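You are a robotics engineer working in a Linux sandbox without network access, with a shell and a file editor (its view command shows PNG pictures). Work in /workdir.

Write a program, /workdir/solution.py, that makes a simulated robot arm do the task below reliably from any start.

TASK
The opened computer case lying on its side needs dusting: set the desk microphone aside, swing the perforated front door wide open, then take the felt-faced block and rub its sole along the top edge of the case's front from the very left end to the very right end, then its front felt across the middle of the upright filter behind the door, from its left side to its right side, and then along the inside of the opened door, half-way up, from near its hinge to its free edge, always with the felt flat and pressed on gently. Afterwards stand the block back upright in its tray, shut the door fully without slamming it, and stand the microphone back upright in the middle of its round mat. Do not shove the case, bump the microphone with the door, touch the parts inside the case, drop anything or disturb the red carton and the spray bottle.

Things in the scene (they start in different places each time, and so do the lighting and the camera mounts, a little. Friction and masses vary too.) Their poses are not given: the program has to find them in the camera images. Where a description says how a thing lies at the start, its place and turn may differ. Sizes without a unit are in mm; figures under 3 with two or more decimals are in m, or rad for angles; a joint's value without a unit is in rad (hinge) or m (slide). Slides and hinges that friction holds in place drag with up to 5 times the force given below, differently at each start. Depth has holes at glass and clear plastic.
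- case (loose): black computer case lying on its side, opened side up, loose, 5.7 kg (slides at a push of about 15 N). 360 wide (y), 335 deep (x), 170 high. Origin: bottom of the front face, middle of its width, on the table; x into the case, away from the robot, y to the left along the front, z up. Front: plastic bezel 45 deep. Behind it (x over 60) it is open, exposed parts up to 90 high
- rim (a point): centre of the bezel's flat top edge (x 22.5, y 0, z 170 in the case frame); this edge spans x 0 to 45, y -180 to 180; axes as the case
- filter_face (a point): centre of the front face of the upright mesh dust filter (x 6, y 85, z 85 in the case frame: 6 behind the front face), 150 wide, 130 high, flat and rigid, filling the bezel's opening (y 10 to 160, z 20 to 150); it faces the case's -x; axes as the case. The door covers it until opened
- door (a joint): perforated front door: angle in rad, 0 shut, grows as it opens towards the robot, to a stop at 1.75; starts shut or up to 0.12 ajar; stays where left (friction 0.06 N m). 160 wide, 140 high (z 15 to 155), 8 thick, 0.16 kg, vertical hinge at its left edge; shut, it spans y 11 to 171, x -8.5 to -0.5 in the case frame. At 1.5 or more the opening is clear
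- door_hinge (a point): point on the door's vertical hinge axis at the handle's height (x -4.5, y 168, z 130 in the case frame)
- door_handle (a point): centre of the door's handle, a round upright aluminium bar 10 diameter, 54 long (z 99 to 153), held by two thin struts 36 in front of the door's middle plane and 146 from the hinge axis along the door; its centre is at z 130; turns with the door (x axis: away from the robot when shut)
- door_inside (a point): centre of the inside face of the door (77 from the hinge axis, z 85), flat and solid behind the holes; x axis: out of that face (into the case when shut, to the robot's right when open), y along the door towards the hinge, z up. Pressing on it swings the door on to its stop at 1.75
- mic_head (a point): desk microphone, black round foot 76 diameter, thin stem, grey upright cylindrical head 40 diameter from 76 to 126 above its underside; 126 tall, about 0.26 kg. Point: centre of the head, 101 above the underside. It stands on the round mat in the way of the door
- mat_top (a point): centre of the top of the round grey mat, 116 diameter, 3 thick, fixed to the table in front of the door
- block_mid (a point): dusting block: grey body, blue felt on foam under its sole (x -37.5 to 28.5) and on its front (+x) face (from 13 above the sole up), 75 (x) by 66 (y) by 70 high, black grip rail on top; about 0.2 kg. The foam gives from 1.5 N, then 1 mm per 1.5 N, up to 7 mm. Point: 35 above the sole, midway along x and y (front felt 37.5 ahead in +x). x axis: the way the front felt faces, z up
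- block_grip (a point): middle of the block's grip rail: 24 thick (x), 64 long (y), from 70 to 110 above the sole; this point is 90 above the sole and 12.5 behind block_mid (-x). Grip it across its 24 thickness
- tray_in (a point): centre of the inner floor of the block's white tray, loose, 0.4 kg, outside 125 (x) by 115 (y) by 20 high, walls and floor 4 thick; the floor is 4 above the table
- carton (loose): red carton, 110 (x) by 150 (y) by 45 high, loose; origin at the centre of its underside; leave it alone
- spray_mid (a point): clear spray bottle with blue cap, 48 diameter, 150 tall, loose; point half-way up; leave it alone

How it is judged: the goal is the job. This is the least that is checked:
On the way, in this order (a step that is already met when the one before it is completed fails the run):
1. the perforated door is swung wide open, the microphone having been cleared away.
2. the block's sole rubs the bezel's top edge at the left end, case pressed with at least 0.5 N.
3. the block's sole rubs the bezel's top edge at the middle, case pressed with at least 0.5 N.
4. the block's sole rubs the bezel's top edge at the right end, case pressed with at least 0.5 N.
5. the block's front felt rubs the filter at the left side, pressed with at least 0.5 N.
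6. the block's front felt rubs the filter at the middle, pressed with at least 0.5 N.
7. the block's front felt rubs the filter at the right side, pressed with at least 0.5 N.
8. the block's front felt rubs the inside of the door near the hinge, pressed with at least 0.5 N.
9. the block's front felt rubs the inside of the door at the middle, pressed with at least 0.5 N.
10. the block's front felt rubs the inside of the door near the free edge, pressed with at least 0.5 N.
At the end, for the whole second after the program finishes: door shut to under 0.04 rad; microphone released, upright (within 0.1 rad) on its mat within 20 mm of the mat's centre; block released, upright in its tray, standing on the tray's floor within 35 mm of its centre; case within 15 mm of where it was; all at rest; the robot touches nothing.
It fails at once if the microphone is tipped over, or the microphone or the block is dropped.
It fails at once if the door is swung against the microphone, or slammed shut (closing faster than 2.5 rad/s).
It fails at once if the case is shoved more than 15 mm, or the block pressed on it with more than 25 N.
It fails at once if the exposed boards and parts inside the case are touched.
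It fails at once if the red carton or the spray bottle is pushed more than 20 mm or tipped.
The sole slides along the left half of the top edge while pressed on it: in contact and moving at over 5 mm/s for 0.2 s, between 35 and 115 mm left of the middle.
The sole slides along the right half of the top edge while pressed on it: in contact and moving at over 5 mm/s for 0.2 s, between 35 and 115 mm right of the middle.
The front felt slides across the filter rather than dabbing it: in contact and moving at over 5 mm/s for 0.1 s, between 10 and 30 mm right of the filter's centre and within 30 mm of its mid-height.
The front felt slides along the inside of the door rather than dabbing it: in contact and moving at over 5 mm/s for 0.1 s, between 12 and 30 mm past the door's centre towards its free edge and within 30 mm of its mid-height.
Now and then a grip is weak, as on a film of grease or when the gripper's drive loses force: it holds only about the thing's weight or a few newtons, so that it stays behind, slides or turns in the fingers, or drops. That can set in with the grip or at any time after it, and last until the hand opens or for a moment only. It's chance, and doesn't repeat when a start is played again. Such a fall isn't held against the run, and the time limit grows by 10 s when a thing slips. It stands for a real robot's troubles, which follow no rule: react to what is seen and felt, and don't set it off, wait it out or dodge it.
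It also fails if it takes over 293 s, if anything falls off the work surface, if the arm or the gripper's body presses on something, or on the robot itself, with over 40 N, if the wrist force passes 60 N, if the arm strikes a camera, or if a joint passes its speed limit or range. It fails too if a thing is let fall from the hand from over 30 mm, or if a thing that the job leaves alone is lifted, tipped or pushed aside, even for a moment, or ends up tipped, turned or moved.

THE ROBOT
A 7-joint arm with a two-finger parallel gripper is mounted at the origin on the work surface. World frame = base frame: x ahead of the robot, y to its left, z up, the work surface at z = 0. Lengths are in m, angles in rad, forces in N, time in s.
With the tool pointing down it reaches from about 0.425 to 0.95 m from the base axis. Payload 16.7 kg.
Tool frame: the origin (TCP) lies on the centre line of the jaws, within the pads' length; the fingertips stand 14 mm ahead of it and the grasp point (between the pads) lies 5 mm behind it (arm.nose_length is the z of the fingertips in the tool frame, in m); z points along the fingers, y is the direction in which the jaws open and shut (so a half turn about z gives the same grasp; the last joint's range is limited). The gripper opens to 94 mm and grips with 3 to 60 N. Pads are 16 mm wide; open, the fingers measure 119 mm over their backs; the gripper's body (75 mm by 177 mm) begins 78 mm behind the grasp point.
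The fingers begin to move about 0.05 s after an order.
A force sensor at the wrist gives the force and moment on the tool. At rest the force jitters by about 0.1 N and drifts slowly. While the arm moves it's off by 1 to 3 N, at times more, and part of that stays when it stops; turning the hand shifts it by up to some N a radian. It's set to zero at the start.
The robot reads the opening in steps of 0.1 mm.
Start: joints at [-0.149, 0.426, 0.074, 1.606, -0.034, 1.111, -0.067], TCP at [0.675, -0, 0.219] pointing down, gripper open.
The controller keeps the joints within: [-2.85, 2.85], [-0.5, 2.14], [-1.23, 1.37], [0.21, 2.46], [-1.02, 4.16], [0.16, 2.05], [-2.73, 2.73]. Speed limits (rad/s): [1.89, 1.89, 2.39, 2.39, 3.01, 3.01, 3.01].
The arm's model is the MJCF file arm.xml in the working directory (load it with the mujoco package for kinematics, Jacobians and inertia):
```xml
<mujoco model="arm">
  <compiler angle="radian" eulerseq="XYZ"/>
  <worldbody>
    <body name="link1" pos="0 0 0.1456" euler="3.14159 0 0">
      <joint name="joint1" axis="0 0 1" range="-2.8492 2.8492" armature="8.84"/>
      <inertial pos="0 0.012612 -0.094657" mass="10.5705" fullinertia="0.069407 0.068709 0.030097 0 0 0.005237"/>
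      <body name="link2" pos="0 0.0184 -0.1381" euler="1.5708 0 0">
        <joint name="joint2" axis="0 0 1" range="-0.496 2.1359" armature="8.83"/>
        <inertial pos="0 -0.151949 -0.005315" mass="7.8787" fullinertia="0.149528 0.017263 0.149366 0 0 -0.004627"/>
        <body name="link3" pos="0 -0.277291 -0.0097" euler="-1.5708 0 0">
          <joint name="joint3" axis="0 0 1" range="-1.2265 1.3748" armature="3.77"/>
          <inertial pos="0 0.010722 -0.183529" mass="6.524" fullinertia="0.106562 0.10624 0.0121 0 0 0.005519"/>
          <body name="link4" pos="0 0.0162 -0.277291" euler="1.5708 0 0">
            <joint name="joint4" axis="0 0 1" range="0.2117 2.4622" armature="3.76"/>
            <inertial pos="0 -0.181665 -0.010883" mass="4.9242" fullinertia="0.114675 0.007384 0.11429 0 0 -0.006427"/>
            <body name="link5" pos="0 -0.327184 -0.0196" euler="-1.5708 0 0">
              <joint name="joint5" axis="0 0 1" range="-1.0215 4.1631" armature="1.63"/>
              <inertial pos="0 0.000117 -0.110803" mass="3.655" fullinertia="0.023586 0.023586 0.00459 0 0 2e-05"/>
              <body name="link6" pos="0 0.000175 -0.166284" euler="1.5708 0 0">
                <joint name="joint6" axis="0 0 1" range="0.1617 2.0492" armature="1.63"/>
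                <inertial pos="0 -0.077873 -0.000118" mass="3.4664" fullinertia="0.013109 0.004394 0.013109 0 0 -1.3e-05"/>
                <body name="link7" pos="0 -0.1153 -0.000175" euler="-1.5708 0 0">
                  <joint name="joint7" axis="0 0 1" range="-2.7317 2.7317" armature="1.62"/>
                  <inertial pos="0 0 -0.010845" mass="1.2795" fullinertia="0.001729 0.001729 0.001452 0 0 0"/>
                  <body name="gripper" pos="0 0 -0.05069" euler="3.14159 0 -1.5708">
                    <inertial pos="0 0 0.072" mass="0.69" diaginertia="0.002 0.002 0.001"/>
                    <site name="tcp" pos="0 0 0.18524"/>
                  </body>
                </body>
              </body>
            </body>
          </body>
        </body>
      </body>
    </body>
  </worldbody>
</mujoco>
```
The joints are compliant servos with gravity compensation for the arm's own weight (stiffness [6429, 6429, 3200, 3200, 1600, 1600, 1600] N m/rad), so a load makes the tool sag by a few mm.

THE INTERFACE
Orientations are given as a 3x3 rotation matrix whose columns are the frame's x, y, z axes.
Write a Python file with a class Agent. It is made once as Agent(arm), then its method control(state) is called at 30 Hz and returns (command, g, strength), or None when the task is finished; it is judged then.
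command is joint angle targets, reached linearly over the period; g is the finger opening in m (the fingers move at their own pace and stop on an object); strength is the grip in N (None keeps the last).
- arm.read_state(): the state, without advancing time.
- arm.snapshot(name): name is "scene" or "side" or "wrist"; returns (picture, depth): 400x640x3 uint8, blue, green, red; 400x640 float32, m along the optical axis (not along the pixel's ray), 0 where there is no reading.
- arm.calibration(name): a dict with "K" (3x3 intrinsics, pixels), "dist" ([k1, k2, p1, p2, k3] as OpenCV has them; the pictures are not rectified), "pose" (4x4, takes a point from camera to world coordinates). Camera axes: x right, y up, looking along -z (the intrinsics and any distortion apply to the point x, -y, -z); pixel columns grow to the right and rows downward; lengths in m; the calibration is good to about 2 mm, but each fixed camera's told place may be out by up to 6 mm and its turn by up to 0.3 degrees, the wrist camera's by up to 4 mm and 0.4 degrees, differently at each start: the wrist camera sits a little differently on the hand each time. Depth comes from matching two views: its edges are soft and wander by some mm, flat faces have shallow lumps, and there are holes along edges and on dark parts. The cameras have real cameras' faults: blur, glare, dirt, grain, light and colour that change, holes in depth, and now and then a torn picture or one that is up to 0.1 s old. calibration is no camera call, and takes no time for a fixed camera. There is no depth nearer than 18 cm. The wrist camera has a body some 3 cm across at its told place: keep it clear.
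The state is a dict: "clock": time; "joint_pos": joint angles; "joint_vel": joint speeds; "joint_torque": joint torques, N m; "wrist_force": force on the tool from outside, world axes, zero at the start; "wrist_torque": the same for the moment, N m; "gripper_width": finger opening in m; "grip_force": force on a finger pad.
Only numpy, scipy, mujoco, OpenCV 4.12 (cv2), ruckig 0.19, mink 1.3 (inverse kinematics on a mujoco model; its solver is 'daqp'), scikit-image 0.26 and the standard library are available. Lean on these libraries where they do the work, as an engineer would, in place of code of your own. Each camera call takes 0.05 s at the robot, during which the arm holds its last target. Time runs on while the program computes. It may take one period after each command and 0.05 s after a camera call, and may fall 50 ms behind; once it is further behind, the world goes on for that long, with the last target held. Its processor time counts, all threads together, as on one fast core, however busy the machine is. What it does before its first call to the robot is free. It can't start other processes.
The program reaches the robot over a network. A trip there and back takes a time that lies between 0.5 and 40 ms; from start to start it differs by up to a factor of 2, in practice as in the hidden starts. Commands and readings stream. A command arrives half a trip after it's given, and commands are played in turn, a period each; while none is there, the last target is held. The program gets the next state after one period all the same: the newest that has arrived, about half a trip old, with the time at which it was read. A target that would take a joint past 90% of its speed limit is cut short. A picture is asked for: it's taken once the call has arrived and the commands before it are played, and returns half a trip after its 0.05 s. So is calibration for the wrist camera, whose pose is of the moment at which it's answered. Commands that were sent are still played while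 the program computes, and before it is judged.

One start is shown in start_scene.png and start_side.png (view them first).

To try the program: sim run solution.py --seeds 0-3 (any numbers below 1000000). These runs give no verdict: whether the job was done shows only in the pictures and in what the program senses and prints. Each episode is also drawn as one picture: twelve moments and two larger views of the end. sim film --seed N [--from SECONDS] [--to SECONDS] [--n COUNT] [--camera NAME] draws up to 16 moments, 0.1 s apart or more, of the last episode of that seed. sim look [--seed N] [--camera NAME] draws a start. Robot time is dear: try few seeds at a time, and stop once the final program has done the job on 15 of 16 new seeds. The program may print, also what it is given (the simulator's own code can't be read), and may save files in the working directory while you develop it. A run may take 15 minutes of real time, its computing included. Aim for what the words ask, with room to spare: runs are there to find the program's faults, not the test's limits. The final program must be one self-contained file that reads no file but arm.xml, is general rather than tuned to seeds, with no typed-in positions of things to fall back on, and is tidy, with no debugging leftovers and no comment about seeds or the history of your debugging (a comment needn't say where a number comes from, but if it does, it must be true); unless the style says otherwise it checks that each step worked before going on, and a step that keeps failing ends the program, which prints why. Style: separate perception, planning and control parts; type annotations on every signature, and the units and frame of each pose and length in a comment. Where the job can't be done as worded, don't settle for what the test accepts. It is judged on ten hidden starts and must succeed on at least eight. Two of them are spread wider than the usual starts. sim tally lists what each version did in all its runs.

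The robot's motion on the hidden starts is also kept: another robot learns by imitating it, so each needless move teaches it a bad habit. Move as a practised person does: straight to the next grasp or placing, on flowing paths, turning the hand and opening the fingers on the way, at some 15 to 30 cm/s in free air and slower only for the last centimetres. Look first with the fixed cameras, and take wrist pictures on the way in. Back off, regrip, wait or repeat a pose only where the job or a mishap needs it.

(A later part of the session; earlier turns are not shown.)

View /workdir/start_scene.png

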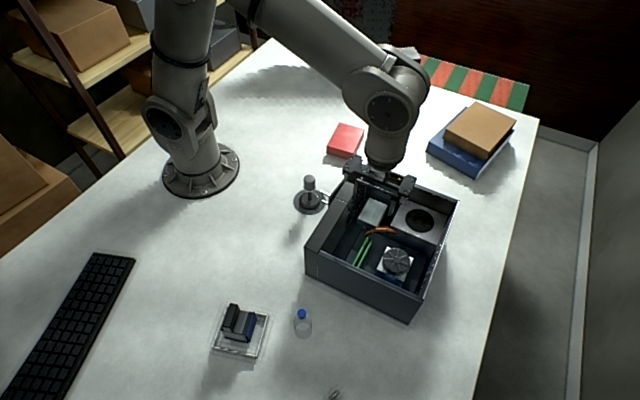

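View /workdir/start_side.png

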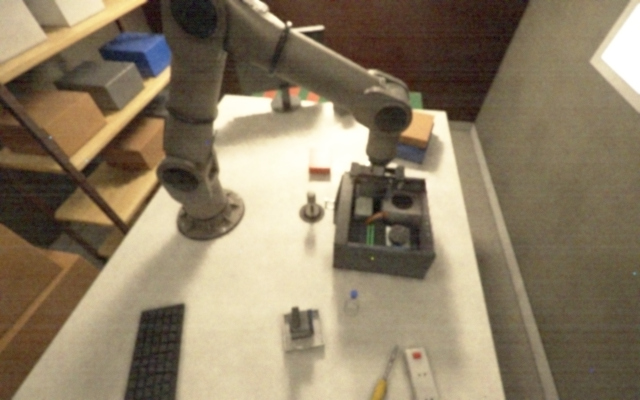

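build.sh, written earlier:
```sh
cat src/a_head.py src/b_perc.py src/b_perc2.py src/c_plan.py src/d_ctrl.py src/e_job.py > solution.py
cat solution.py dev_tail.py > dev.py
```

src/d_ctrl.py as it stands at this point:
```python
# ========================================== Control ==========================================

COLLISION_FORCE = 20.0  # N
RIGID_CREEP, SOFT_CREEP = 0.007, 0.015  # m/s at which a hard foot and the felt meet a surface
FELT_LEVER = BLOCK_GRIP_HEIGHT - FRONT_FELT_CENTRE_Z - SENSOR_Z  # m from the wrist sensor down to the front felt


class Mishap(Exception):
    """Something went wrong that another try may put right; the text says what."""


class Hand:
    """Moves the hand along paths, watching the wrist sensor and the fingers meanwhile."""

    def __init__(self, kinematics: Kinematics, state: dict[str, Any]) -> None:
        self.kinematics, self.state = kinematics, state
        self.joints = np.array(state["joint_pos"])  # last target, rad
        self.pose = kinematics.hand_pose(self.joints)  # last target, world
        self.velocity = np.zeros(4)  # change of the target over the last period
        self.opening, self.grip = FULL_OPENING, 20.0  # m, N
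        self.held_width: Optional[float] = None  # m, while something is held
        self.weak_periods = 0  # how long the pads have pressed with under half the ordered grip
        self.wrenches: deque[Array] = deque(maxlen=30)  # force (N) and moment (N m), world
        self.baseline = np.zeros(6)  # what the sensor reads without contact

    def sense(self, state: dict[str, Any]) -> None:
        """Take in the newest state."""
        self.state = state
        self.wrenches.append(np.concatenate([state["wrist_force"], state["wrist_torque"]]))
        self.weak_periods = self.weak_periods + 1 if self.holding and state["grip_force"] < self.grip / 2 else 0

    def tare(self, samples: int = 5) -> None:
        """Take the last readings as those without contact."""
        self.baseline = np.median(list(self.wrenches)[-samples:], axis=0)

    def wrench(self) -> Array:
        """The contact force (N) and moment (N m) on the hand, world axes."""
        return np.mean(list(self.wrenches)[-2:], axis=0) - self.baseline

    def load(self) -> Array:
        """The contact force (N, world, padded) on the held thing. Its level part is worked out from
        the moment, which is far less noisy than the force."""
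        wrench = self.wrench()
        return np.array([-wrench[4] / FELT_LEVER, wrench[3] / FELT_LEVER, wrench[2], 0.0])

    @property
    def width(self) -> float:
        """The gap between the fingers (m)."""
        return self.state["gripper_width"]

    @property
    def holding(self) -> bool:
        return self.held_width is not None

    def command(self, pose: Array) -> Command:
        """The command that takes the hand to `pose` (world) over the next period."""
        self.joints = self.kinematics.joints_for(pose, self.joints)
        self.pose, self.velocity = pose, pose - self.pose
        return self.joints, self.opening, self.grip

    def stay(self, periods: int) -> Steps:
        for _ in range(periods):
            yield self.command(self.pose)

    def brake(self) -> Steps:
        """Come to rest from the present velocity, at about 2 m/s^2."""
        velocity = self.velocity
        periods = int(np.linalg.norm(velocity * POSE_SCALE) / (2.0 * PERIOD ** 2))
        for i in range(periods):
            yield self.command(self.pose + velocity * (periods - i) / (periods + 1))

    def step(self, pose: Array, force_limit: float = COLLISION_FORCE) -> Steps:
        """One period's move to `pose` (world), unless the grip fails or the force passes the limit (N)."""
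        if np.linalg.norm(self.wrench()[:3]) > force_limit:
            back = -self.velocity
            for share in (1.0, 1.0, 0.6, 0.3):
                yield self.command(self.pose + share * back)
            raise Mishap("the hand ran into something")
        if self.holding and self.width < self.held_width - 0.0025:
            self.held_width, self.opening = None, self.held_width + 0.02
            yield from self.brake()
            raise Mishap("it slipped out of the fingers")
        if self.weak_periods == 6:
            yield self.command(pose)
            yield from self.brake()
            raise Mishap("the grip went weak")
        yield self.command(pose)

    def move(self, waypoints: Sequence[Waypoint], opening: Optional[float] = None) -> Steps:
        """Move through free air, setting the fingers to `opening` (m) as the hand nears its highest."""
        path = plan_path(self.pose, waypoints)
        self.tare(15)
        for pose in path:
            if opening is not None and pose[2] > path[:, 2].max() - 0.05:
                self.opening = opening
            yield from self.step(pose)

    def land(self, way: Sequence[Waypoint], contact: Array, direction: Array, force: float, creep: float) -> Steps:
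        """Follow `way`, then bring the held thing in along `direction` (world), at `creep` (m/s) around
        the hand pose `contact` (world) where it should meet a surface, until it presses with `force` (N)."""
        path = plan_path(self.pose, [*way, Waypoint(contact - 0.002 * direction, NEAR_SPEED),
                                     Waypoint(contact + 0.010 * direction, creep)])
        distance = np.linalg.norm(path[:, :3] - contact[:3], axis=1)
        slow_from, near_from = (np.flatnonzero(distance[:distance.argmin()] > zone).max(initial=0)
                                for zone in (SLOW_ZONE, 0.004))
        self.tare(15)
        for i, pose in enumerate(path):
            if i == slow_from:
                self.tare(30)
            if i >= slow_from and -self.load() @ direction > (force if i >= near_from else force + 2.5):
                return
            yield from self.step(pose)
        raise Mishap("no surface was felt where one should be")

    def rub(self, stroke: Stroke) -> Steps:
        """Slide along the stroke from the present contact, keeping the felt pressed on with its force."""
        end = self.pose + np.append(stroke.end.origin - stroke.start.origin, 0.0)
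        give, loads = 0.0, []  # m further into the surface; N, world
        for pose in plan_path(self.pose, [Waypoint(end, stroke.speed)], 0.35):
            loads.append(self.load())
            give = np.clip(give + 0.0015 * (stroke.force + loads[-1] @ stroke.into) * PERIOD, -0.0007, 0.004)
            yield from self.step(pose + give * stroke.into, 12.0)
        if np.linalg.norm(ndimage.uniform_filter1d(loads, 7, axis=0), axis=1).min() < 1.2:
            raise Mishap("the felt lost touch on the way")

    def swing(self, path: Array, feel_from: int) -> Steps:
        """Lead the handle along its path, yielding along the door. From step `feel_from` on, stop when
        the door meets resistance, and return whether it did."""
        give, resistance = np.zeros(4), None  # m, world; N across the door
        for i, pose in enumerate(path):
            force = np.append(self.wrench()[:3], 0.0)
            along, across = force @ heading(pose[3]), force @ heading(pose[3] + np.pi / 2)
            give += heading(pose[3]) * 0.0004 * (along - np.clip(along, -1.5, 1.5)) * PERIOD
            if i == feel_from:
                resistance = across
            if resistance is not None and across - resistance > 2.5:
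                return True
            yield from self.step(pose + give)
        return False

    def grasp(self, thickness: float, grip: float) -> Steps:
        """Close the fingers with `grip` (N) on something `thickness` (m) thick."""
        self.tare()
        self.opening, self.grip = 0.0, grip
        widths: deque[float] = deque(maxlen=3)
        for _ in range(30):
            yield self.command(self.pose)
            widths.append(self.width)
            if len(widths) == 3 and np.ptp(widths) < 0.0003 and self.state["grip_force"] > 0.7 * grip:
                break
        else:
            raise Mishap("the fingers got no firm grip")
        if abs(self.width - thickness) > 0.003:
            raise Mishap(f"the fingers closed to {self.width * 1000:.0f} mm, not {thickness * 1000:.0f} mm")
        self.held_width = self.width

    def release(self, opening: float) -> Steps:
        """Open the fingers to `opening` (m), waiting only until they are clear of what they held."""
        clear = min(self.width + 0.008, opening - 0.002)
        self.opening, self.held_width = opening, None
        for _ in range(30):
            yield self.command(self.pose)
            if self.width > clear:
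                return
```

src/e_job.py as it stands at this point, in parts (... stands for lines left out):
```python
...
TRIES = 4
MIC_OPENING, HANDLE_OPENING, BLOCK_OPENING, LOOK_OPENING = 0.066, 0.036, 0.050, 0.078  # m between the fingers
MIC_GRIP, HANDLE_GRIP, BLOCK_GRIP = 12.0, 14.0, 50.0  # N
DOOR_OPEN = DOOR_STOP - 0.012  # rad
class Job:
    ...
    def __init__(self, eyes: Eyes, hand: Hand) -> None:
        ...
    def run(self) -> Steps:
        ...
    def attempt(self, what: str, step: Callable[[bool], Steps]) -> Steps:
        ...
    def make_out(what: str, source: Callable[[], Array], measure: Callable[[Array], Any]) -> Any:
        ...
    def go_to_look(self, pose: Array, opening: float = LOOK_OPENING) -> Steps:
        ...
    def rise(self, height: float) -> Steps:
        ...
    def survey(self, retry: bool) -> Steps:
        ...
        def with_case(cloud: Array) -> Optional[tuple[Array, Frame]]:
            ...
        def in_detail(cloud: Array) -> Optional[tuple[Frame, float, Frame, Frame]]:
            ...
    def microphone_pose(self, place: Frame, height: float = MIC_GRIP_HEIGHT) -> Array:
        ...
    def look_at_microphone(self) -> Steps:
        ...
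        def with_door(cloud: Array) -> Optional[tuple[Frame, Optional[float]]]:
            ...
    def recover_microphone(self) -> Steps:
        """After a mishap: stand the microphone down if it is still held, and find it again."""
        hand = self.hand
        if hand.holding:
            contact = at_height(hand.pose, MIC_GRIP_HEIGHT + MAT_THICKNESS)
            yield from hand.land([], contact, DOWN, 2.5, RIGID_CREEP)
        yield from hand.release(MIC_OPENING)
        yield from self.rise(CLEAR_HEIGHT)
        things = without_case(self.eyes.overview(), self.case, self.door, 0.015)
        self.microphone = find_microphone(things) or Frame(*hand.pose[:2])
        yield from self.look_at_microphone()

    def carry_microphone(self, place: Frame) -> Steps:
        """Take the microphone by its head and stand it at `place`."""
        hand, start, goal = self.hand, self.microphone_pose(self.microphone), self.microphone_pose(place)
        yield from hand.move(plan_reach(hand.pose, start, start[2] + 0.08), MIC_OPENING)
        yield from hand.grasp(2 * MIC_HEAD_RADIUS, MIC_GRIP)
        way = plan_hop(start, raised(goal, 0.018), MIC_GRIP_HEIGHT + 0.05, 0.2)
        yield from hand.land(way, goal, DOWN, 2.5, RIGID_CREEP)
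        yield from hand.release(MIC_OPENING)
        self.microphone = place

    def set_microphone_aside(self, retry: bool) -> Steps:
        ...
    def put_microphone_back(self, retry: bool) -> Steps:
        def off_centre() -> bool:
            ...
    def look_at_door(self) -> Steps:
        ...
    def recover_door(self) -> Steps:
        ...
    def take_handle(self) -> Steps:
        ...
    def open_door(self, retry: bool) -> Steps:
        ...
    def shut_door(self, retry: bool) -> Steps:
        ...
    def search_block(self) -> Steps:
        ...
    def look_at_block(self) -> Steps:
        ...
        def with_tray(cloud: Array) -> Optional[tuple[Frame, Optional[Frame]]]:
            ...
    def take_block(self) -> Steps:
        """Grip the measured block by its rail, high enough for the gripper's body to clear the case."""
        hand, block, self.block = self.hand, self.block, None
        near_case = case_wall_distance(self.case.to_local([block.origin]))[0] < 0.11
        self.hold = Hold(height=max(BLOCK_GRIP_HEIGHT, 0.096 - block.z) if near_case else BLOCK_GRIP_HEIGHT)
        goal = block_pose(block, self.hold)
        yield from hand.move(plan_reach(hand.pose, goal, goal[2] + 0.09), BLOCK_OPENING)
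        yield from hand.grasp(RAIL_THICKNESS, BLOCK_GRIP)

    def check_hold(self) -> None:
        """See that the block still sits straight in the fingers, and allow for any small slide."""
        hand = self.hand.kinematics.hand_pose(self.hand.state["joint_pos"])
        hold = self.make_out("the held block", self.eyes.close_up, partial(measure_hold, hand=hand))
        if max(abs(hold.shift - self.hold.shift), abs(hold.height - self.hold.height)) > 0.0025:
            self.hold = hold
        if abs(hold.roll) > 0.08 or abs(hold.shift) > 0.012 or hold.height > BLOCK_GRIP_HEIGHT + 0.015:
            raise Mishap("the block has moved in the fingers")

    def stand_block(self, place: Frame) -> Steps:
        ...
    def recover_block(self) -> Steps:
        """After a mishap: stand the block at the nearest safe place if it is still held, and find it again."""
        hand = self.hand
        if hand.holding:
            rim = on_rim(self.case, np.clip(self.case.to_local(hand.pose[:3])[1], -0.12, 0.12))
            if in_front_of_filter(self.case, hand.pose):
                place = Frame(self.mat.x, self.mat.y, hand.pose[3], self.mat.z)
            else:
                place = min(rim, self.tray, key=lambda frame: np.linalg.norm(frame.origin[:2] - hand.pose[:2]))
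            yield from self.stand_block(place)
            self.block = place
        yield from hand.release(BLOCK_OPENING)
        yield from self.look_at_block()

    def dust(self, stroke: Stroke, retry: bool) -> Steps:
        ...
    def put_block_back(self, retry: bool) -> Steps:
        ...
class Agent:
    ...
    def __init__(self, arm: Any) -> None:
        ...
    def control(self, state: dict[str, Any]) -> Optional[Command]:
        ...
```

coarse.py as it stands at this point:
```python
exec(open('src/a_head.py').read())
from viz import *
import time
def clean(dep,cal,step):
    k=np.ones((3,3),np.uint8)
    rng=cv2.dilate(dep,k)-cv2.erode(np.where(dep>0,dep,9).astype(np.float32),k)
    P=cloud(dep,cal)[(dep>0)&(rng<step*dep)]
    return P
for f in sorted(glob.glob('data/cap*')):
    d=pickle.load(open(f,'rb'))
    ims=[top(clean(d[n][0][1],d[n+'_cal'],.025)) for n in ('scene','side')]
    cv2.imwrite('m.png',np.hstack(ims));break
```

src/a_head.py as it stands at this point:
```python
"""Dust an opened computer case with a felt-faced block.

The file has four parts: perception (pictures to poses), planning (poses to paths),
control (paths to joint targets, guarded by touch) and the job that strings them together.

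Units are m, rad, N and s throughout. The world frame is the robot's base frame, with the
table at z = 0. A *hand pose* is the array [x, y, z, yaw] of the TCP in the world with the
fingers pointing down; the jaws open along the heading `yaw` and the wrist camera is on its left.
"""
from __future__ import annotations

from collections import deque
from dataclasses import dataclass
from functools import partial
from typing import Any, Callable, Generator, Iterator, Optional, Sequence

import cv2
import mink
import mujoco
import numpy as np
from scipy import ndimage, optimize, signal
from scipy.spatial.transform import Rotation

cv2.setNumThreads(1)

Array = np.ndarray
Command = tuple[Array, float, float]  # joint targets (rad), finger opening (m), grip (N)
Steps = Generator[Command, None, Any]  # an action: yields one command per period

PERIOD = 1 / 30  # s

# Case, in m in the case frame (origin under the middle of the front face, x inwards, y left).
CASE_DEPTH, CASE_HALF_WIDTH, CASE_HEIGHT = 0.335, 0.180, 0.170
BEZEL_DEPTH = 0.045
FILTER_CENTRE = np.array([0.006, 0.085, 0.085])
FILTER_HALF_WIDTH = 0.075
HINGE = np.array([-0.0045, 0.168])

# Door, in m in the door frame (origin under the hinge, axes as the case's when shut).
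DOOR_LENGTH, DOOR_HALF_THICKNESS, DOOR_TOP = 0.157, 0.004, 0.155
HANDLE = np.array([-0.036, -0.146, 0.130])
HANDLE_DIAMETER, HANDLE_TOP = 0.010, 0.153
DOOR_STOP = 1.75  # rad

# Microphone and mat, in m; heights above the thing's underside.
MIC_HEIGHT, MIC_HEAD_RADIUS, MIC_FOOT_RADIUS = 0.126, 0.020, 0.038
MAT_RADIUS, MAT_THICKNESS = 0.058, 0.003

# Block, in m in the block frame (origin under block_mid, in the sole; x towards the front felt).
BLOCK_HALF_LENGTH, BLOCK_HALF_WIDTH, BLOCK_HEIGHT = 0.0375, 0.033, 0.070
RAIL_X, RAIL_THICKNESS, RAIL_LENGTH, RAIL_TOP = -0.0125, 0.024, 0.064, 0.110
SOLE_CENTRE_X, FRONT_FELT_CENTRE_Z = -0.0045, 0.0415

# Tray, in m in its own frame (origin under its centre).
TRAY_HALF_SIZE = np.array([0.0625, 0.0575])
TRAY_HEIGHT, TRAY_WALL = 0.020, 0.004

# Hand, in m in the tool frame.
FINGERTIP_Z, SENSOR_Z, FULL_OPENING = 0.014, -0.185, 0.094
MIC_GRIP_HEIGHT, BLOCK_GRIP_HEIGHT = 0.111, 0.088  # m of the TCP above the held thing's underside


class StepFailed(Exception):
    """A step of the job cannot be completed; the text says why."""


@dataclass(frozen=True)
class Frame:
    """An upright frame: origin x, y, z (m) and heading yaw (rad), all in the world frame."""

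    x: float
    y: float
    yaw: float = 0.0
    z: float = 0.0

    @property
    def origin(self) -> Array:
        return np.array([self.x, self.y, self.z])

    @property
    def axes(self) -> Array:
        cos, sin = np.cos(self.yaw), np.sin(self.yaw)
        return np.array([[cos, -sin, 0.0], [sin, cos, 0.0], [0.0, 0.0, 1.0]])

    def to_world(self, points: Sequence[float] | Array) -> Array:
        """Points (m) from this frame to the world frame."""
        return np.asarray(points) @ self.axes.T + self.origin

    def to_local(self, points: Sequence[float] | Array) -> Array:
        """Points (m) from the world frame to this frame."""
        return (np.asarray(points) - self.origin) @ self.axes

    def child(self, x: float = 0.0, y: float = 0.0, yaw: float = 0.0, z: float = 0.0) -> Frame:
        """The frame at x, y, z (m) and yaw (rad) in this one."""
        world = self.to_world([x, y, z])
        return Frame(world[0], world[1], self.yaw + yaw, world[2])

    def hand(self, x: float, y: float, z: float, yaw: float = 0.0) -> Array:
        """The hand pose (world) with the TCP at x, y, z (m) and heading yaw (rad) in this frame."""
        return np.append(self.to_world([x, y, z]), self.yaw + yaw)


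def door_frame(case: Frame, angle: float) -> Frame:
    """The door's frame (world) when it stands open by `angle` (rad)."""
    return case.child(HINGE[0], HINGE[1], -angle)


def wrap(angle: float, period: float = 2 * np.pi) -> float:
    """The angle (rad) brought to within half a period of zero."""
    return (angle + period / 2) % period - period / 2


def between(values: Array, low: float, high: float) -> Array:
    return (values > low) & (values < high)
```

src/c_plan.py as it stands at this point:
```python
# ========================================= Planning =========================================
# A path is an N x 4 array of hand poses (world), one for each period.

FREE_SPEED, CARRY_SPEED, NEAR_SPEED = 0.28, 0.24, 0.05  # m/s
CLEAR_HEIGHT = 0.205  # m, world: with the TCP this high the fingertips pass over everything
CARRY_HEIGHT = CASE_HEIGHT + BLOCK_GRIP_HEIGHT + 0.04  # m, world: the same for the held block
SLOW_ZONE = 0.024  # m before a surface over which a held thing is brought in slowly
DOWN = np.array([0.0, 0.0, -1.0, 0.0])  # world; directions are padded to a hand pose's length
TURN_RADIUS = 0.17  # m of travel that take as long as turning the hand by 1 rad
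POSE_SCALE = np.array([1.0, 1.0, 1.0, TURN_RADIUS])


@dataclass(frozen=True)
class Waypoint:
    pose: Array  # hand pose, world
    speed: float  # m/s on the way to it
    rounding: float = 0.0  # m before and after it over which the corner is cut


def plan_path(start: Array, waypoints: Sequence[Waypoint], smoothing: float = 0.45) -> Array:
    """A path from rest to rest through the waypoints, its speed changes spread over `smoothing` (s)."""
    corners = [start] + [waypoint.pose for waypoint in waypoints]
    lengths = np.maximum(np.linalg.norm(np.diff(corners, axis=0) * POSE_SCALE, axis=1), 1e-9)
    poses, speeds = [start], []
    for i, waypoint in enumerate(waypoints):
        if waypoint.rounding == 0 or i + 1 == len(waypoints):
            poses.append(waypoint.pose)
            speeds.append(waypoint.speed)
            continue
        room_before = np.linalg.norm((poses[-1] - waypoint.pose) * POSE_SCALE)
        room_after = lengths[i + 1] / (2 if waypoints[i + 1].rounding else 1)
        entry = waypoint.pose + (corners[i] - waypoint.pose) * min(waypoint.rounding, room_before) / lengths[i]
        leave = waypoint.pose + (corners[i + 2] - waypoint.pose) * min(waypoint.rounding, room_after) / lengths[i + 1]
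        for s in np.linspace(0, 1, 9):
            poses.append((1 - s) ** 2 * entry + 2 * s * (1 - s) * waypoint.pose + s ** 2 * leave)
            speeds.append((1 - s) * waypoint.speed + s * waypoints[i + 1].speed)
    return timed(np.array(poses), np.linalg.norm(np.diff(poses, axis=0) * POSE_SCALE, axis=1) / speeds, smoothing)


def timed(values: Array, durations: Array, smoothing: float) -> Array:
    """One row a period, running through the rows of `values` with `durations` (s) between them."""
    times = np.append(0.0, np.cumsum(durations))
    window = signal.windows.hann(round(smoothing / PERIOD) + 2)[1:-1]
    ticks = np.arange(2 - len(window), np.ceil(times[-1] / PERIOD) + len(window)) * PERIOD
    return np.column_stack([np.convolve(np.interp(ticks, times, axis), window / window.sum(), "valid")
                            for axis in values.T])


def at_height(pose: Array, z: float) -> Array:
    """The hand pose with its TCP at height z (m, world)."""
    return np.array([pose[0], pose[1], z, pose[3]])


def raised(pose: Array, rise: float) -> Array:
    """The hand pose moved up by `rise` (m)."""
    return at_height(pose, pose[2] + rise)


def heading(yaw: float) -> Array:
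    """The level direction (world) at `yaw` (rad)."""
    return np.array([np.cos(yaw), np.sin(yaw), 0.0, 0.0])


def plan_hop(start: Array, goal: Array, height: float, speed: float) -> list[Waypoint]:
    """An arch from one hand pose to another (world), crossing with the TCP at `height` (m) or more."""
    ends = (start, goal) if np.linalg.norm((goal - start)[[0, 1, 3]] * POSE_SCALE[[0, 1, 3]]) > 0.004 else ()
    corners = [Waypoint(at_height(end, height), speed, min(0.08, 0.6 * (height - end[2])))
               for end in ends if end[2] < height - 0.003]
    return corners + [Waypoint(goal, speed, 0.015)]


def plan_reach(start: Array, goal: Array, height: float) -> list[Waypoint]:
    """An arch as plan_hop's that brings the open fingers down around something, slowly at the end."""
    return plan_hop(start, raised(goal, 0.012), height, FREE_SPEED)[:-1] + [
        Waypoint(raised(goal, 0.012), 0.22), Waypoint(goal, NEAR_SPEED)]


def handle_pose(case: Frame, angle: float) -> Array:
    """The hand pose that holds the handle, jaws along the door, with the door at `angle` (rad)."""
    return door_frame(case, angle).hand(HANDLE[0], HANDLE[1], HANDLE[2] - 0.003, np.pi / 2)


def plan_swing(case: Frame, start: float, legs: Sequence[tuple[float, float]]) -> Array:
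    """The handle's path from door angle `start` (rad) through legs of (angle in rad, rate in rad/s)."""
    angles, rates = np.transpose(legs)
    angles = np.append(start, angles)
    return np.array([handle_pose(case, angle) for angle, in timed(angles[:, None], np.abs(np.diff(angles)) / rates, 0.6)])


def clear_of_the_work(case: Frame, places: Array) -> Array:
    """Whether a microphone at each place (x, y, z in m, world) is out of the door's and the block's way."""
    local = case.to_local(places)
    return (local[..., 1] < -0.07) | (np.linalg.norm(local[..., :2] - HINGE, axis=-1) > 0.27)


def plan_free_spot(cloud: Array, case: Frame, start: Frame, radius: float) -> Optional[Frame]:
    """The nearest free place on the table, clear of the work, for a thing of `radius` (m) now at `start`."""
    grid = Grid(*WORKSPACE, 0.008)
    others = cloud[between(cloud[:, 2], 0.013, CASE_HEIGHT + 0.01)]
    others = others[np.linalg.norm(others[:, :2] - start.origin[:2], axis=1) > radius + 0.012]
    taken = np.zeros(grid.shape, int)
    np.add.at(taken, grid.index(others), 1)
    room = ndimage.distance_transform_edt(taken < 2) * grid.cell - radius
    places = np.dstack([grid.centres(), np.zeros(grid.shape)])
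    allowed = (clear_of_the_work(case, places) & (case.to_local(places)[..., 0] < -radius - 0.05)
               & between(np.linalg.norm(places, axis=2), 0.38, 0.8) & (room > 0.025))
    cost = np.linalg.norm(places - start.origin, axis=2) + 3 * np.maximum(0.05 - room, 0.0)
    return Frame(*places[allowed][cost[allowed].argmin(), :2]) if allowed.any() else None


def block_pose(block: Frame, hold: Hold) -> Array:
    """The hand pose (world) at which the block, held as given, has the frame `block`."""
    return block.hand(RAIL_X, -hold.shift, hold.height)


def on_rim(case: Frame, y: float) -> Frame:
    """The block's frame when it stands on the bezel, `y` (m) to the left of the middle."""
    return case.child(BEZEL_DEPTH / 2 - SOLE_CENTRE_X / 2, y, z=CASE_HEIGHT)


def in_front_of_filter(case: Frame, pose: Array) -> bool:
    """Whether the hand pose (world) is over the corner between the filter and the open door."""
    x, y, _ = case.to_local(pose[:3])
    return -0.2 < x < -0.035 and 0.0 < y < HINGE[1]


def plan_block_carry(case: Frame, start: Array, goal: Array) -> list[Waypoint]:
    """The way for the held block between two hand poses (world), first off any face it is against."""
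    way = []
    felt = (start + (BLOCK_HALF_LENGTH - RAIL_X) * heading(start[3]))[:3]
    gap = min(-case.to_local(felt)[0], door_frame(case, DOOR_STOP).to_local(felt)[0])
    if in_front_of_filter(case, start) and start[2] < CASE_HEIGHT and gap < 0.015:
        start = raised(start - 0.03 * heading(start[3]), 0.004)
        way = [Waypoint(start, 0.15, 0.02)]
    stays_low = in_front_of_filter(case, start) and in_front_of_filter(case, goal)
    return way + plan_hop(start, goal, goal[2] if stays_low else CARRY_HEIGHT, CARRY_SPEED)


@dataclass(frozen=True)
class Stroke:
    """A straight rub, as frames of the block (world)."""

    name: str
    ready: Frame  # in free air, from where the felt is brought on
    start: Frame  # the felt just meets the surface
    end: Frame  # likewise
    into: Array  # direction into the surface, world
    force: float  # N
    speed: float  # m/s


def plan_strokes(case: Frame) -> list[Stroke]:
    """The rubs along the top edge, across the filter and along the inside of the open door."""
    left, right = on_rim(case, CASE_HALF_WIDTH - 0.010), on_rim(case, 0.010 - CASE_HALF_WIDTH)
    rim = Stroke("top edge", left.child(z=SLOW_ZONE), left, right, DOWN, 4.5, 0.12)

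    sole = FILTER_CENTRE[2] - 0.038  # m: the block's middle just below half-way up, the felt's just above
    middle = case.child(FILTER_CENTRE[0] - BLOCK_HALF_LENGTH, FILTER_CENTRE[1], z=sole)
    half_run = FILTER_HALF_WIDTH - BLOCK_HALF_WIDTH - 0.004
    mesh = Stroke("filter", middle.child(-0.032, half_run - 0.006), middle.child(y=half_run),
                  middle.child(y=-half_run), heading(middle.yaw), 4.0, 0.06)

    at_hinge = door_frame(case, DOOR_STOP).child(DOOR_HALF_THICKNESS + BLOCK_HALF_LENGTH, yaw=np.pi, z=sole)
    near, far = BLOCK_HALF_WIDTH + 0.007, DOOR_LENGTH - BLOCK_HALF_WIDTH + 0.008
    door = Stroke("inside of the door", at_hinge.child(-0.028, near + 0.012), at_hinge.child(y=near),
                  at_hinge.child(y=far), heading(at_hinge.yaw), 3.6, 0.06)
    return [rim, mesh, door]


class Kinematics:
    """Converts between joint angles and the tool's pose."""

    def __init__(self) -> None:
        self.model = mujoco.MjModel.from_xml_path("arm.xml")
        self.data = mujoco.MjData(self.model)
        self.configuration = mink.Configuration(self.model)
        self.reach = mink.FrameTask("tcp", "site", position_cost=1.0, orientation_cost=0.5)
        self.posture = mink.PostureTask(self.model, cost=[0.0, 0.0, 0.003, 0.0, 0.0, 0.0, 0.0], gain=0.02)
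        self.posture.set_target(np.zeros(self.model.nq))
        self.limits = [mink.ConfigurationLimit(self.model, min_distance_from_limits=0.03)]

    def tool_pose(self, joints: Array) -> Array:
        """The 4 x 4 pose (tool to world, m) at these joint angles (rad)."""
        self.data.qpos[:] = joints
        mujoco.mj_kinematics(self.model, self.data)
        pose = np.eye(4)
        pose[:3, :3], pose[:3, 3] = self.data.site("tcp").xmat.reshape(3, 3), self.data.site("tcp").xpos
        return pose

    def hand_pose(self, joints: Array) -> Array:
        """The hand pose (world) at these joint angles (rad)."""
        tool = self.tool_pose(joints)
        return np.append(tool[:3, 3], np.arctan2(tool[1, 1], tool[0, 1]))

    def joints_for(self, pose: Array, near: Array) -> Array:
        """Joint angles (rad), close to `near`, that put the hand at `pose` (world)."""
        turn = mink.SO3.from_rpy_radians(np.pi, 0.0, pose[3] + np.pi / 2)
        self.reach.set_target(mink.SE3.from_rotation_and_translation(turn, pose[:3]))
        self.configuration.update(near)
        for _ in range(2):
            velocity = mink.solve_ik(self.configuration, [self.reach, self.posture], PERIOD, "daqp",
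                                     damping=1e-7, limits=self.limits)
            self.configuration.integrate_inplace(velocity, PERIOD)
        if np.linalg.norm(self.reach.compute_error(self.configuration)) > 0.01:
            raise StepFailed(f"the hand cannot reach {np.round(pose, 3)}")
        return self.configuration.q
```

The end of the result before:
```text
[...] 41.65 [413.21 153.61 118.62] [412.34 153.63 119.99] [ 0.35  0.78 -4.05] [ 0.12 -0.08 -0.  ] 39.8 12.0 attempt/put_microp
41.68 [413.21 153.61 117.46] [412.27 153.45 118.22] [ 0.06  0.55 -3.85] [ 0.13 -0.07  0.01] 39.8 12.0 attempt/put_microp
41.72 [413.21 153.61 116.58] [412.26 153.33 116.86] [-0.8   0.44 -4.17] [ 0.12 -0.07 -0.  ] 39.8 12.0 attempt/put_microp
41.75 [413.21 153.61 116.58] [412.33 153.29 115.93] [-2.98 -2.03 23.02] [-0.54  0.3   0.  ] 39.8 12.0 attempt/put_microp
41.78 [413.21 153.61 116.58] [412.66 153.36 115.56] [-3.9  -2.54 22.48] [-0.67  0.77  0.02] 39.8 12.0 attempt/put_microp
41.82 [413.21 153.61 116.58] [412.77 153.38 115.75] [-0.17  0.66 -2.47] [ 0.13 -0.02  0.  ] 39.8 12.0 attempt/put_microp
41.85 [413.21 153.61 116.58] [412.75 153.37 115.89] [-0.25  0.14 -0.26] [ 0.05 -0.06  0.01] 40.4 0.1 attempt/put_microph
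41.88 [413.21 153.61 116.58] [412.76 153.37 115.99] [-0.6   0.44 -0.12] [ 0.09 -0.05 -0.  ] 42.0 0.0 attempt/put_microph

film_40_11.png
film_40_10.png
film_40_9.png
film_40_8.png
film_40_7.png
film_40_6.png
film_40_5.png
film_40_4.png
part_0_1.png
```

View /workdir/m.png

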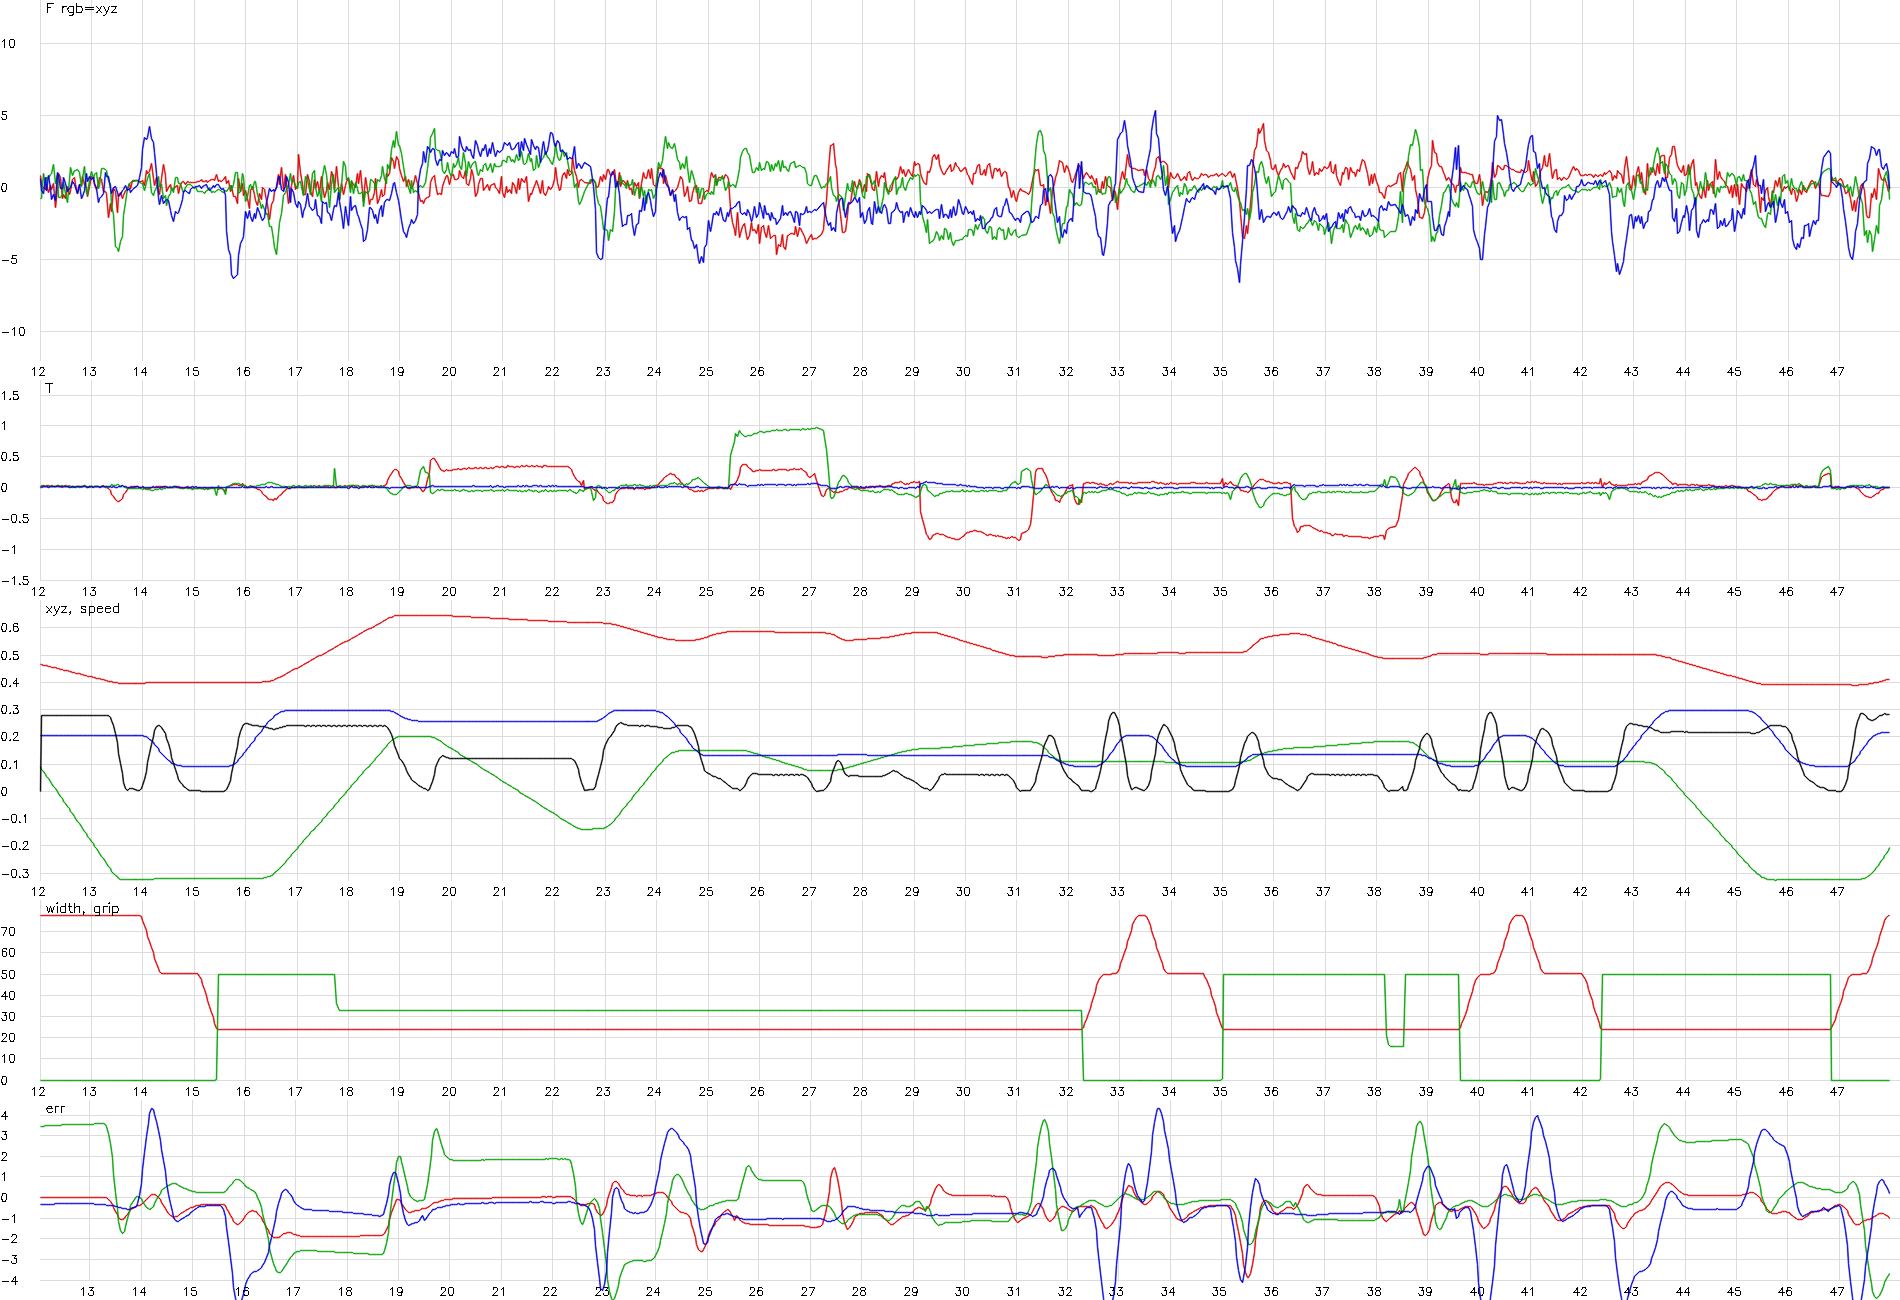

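```bash
cd /workdir; python - <<'E'
s=open('src/d_ctrl.py').read()
s=s.replace('''        self.weak_periods = 0  # how long the pads have pressed with under half the ordered grip
''','''        self.needs_firm_grip = False  # whether a lasting loss of grip force counts as a mishap
        self.weak_periods = 0  # how long the pads have pressed with less than they should
''')
s=s.replace('''self.weak_periods + 1 if self.holding and state["grip_force"] < self.grip / 2 else 0''','''self.weak_periods + 1 if self.holding and not self.gripping_firmly else 0''')
s=s.replace('''        return self.held_width is not None

''','''        return self.held_width is not None

    @property
    def gripping_firmly(self) -> bool:
        return self.state["grip_force"] > 0.85 * self.grip

''')
s=s.replace('''        if self.weak_periods == 6:
            yield self.command(pose)
            yield from self.brake()
''','''        if self.needs_firm_grip and self.weak_periods * PERIOD > 0.5:
            self.needs_firm_grip = False
            yield from self.brake()
''')
a=s.index('    def grasp(');b=s.index('    def release(')
s=s[:a]+'''    def close(self, grip: float) -> Steps:
        """Close the fingers with `grip` (N) until they stop."""
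        self.opening, self.grip = 0.0, grip
        widths = [self.width]
        for _ in range(40):
            yield self.command(self.pose)
            widths.append(self.width)
            if widths[0] - widths[-1] > 0.002 and np.ptp(widths[-3:]) < 0.0003:
                return

    def grasp(self, thickness: float, grip: float, needs_firm_grip: bool = False) -> Steps:
        """Grip something `thickness` (m) thick with `grip` (N); a weak grip is taken anew."""
        self.tare()
        for _ in range(3):
            yield from self.close(grip)
            if abs(self.width - thickness) > 0.003:
                raise Mishap(f"the fingers closed to {self.width * 1000:.0f} mm, not {thickness * 1000:.0f} mm")
            if self.gripping_firmly:
                self.held_width, self.needs_firm_grip = self.width, needs_firm_grip
                return
            yield from self.release(thickness + 0.02)
        raise Mishap("the fingers got no firm grip")

'''+s[b:]
open('src/d_ctrl.py','w').write(s)
s=open('src/e_job.py').read()
s=s.replace("hand.grasp(RAIL_THICKNESS, BLOCK_GRIP)","hand.grasp(RAIL_THICKNESS, BLOCK_GRIP, needs_firm_grip=True)")
a=s.index("            rim = on_rim(self.case, np.clip");b=s.index("            yield from self.stand_block(place)")
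s=s[:a]+'''            rim = on_rim(self.case, np.clip(self.case.to_local(hand.pose[:3])[1], -0.12, 0.12))
            mat = Frame(self.mat.x, self.mat.y, hand.pose[3], self.mat.z)
            below_rim = in_front_of_filter(self.case, hand.pose) and hand.pose[2] < CASE_HEIGHT + self.hold.height
            place = mat if below_rim else min(
                rim, mat, self.tray, key=lambda frame: np.linalg.norm((block_pose(frame, self.hold) - hand.pose)[:3]))
'''+s[b:]
s=s.replace('''        hand = self.hand
        if hand.holding:
            rim''','''        hand = self.hand
        hand.needs_firm_grip = False
        if hand.holding:
            rim''')
open('src/e_job.py','w').write(s)
s=open('src/d_ctrl.py').read()
s=s.replace("            self.needs_firm_grip = False\n            yield from self.brake()","            yield from self.brake()")
open('src/d_ctrl.py','w').write(s)
E
cat > fault_tail.py <<'E'

_c2=Agent.control
def _control2(s,st):
    r=_c2(s,st)
    if r is None: return r
    if not hasattr(s,'fs'): s.fs=[dict(key=k,nth=n,delay=d,kind=kd,dur=du,count=0,inside=False,t=None) for k,n,d,kd,du in FAULTS]
    name=s.log[-1][5];q,g,f=r;t=st['clock']
    for F in s.fs:
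        inside=F['key'] in name
        if inside and not F['inside']:
            F['count']+=1
            if F['count']==F['nth']: F['t']=t+F['delay'];print('INJECT',F['key'],F['kind'],round(F['t'],2))
        F['inside']=inside
        if F['t'] is not None and t>=F['t'] and g==0:
            if F['kind']=='open' and t<F['t']+F['dur']:
                F.setdefault('w',st['gripper_width']+.002);g=F['w']
            if F['kind']=='weak': f=3.0
        elif F['t'] is not None and t>=F['t']: F['t']=None
    return q,g,f
Agent.control=_control2
E
cat > fault.sh <<'E'
# usage: fault.sh name seeds "FAULTS"
(cat dev.py; echo "FAULTS=$3"; cat fault_tail.py) > f_$1.py; sim run f_$1.py --seeds $2 > f_$1.log 2>&1
E
sh build.sh
sh fault.sh a 5 "[('carry_microphone/land',1,0.7,'open',0.2),('open_door/swing',1,0.9,'open',0.2),('dust/land',1,0.0,'open',0.55),('dust/rub',1,1.2,'open',0.6),('shut_door/swing',1,1.0,'open',0.2)]" &
sh fault.sh b 6 "[('carry_microphone/land',1,0.0,'open',0.4),('dust/rub',2,0.8,'open',0.2),('put_microphone_back/carry_microphone/land',1,0.9,'open',0.2)]" &
sh fault.sh c 3 "[('dust/land',1,1.3,'open',0.2)]" &
wait; cat f_a.log f_b.log f_c.log
```

```text
seed 5: stopped at 5.27 s: the force at the wrist passed 60 N (5.27 s, 0.34 s of it while the program computed)
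  peaks (forces smoothed over 0.04 s; joint_speed as a share of its limit): {'wrist_N': 90.84, 'joint_speed': 0.52}
  printed:
    INJECT carry_microphone/land open 4.86
seed 5 drawn, picture: /workdir/pics/film_43_5.png
1 run
seed 6: stopped at 47.21 s: the force at the wrist passed 60 N (47.21 s, 0.34 s of it while the program computed)
  peaks (forces smoothed over 0.04 s; joint_speed as a share of its limit): {'wrist_N': 73.32, 'joint_speed': 0.5}
  printed:
    INJECT carry_microphone/land open 4.07
    At 4.7 s, trying to set the microphone aside: it slipped out of the fingers.
    INJECT dust/rub open 28.12
    INJECT put_microphone_back/carry_microphone/land open 46.98
seed 6 drawn, picture: /workdir/pics/film_41_6.png
1 run
seed 3: ran (55.31 s, 0.35 s of it while the program computed)
  peaks (forces smoothed over 0.04 s; joint_speed as a share of its limit): {'wrist_N': 12.36, 'joint_speed': 0.5}
  printed:
    INJECT dust/land open 16.82
    At 17.3 s, trying to dust the top edge: it slipped out of the fingers.
    Done.
    data/run_1799215546.168.pkl end 53.8333
    find_block=[428, -363, 4, 321]; find_microphone=[439, 12, 0, 0]; door=0.011; front=[554, -41, 0, 16] 0.011; microphone=[438, 18, 3, 0]; mat=[435, 25, 3, 0]; plan_free_spot=[384, -90, 0, 0]; door=1.716; block=[429, -366, 3, 301]; tray=[418, -365, 4, 226]; find_block=[440, -220, 2, 269]; block=[442, -223, 0, 279]; hold=-0.4,87.8,-0.019; hold=-0.4,88.0,-0.018; hold=-0.6,87.8,-0.021; hold=-0.4,88.2,-0.018; door=1.747; microphone=[382, -90, 0, 0]; door=0.002; microphone=[434, 24, 2, 0]; door=0.005
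    release:15N DIP land 0.00 rub[3.3..5.5] rub[3.5..3.9] rub[3.2..3.8] release:11N release:18N
seed 3 drawn, picture: /workdir/pics/film_42_3.png
1 run
```

```bash
cd /workdir; python - <<'E'
s=open('src/d_ctrl.py').read()
s=s.replace('''        """Come to rest from the present velocity, at about 2 m/s^2."""
        velocity = self.velocity
''','''        """Come to rest at about 2 m/s^2; a descent stops at once, as a fallen thing may stand below."""
        velocity = at_height(self.velocity, max(self.velocity[2], 0.0))
''').replace("self.held_width - 0.0025","self.held_width - 0.002")
open('src/d_ctrl.py','w').write(s)
s=open('src/a_head.py').read()
s=s.replace("= 0.111, 0.088","= 0.115, 0.088")
open('src/a_head.py','w').write(s)
s=open('src/c_plan.py').read()
s=s.replace('''def handle_pose(''','''def plan_microphone_carry(start: Array, goal: Array) -> list[Waypoint]:
    """A low glide from one hand pose to just above another (world). It is high enough that a
    microphone which slides out stands free under the fingertips, and is not dragged over."""
    height = MIC_HEIGHT + FINGERTIP_Z + MAT_THICKNESS + 0.008
    return [Waypoint(at_height(start, height), 0.12, 0.012), Waypoint(at_height(goal, height), 0.18, 0.015)]


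def handle_pose(''')
open('src/c_plan.py','w').write(s)
s=open('src/e_job.py').read()
s=s.replace('''        way = plan_hop(start, raised(goal, 0.018), MIC_GRIP_HEIGHT + 0.05, 0.2)
        yield from hand.land(way, goal, DOWN, 2.5, RIGID_CREEP)''','''        yield from hand.land(plan_microphone_carry(start, goal), goal, DOWN, 2.5, RIGID_CREEP)''')
open('src/e_job.py','w').write(s)
E
sh build.sh
sh fault.sh a 5 "[('carry_microphone/land',1,0.7,'open',0.1),('open_door/swing',1,0.9,'open',0.2),('dust/land',1,0.0,'open',0.55),('dust/rub',1,1.2,'open',0.6),('shut_door/swing',1,1.0,'open',0.2)]" &
sh fault.sh b 6 "[('carry_microphone/land',1,0.0,'open',0.45),('dust/rub',2,0.8,'open',0.2),('put_microphone_back/carry_microphone/land',1,1.0,'open',0.1)]" &
sh fault.sh c 10 "[('dust/land',1,0.0,'weak',0.2),('put_block_back/stand_block',1,1.9,'open',0.1)]" &
wait; cat f_a.log f_b.log f_c.log
```

```text
seed 5: ran (34.14 s, 0.28 s of it while the program computed)
  peaks (forces smoothed over 0.04 s; joint_speed as a share of its limit): {'wrist_N': 5.67, 'joint_speed': 0.52}
  printed:
    INJECT carry_microphone/land open 4.79
    At 5.1 s, trying to set the microphone aside: it slipped out of the fingers.
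    INJECT open_door/swing open 13.07
    INJECT dust/land open 18.04
    At 18.7 s, trying to dust the top edge: the grip went weak.
    At 18.8 s, trying to dust the top edge: it slipped out of the fingers.
    At 23.5 s, trying to dust the top edge: the grip went weak.
    INJECT dust/rub open 32.18
    At 32.8 s, trying to dust the top edge: the grip went weak.
    Stopped: could not dust the top edge in 4 tries.
    data/run_1799215635.704.pkl end 32.8167
    find_block=[538, 356, 4, -90]; find_microphone=[478, 15, 0, 0]; door=0.008; front=[600, -51, 0, -47] 0.008; microphone=[480, 24, 3, 0]; mat=[485, 21, 3, 0]; plan_free_spot=[384, -42, 0, 0]; find_microphone=[403, -39, 0, 0]; microphone=[398, -28, 1, 0]; door=0.005; door=1.646; block=[538, 357, 4, -50]; tray=[543, 348, 4, -98]; find_block=[538, 356, 2, -17]; block=[538, 357, 4, -67]; block=[542, 348, 4, -103]
    DIP land 0.00 DIP swing 0.02 DIP land 0.00 DIP land 0.00 DIP land 0.72 DIP land 0.72 rub[1.4..4.7] DIP rub 0.00
seed 5 drawn, picture: /workdir/pics/film_44_5.png
1 run
seed 6: stopped at 47.82 s: the force at the wrist passed 60 N (47.82 s, 0.28 s of it while the program computed)
  peaks (forces smoothed over 0.04 s; joint_speed as a share of its limit): {'wrist_N': 60.35, 'joint_speed': 0.5}
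  printed:
    INJECT carry_microphone/land open 4.01
    At 4.7 s, trying to set the microphone aside: it slipped out of the fingers.
    INJECT dust/rub open 28.63
    INJECT put_microphone_back/carry_microphone/land open 47.52
seed 6 drawn, picture: /workdir/pics/film_46_6.png
1 run
seed 10: ran (60.29 s, 0.42 s of it while the program computed)
  peaks (forces smoothed over 0.04 s; joint_speed as a share of its limit): {'wrist_N': 8.75, 'joint_speed': 0.51}
  printed:
    INJECT dust/land weak 15.59
    At 16.2 s, trying to dust the top edge: the grip went weak.
    INJECT put_block_back/stand_block open 38.32
    At 38.7 s, trying to put the block back: it slipped out of the fingers.
    Done.
    data/run_1799215649.395.pkl end 58.8417
    find_block=[427, -397, 4, 271]; find_microphone=[452, -40, 0, 0]; door=0.064; front=[566, -124, 0, -70] 0.064; microphone=[449, -37, 3, 0]; mat=[448, -40, 3, 0]; plan_free_spot=[360, -122, 0, 0]; door=1.750; block=[428, -401, 4, 281]; tray=[419, -400, 4, 293]; block=[418, -400, 4, 273]; hold=-0.2,86.8,-0.014; hold=-0.3,86.8,-0.016; hold=-0.5,86.7,-0.017; find_block=[405, -270, 2, 569]; block=[405, -274, 0, 609]; hold=-0.2,87.7,-0.016; door=1.741; microphone=[357, -122, 0, 0]; door=0.000; microphone=[447, -41, 3, 0]; door=0.002
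    release:13N DIP land 0.06 DIP land 0.06 rub[3.0..5.0] land:9N rub[3.5..4.0] rub[3.3..3.6] DIP land 0.00 release:10N
seed 10 drawn, picture: /workdir/pics/film_45_10.png
1 run
```

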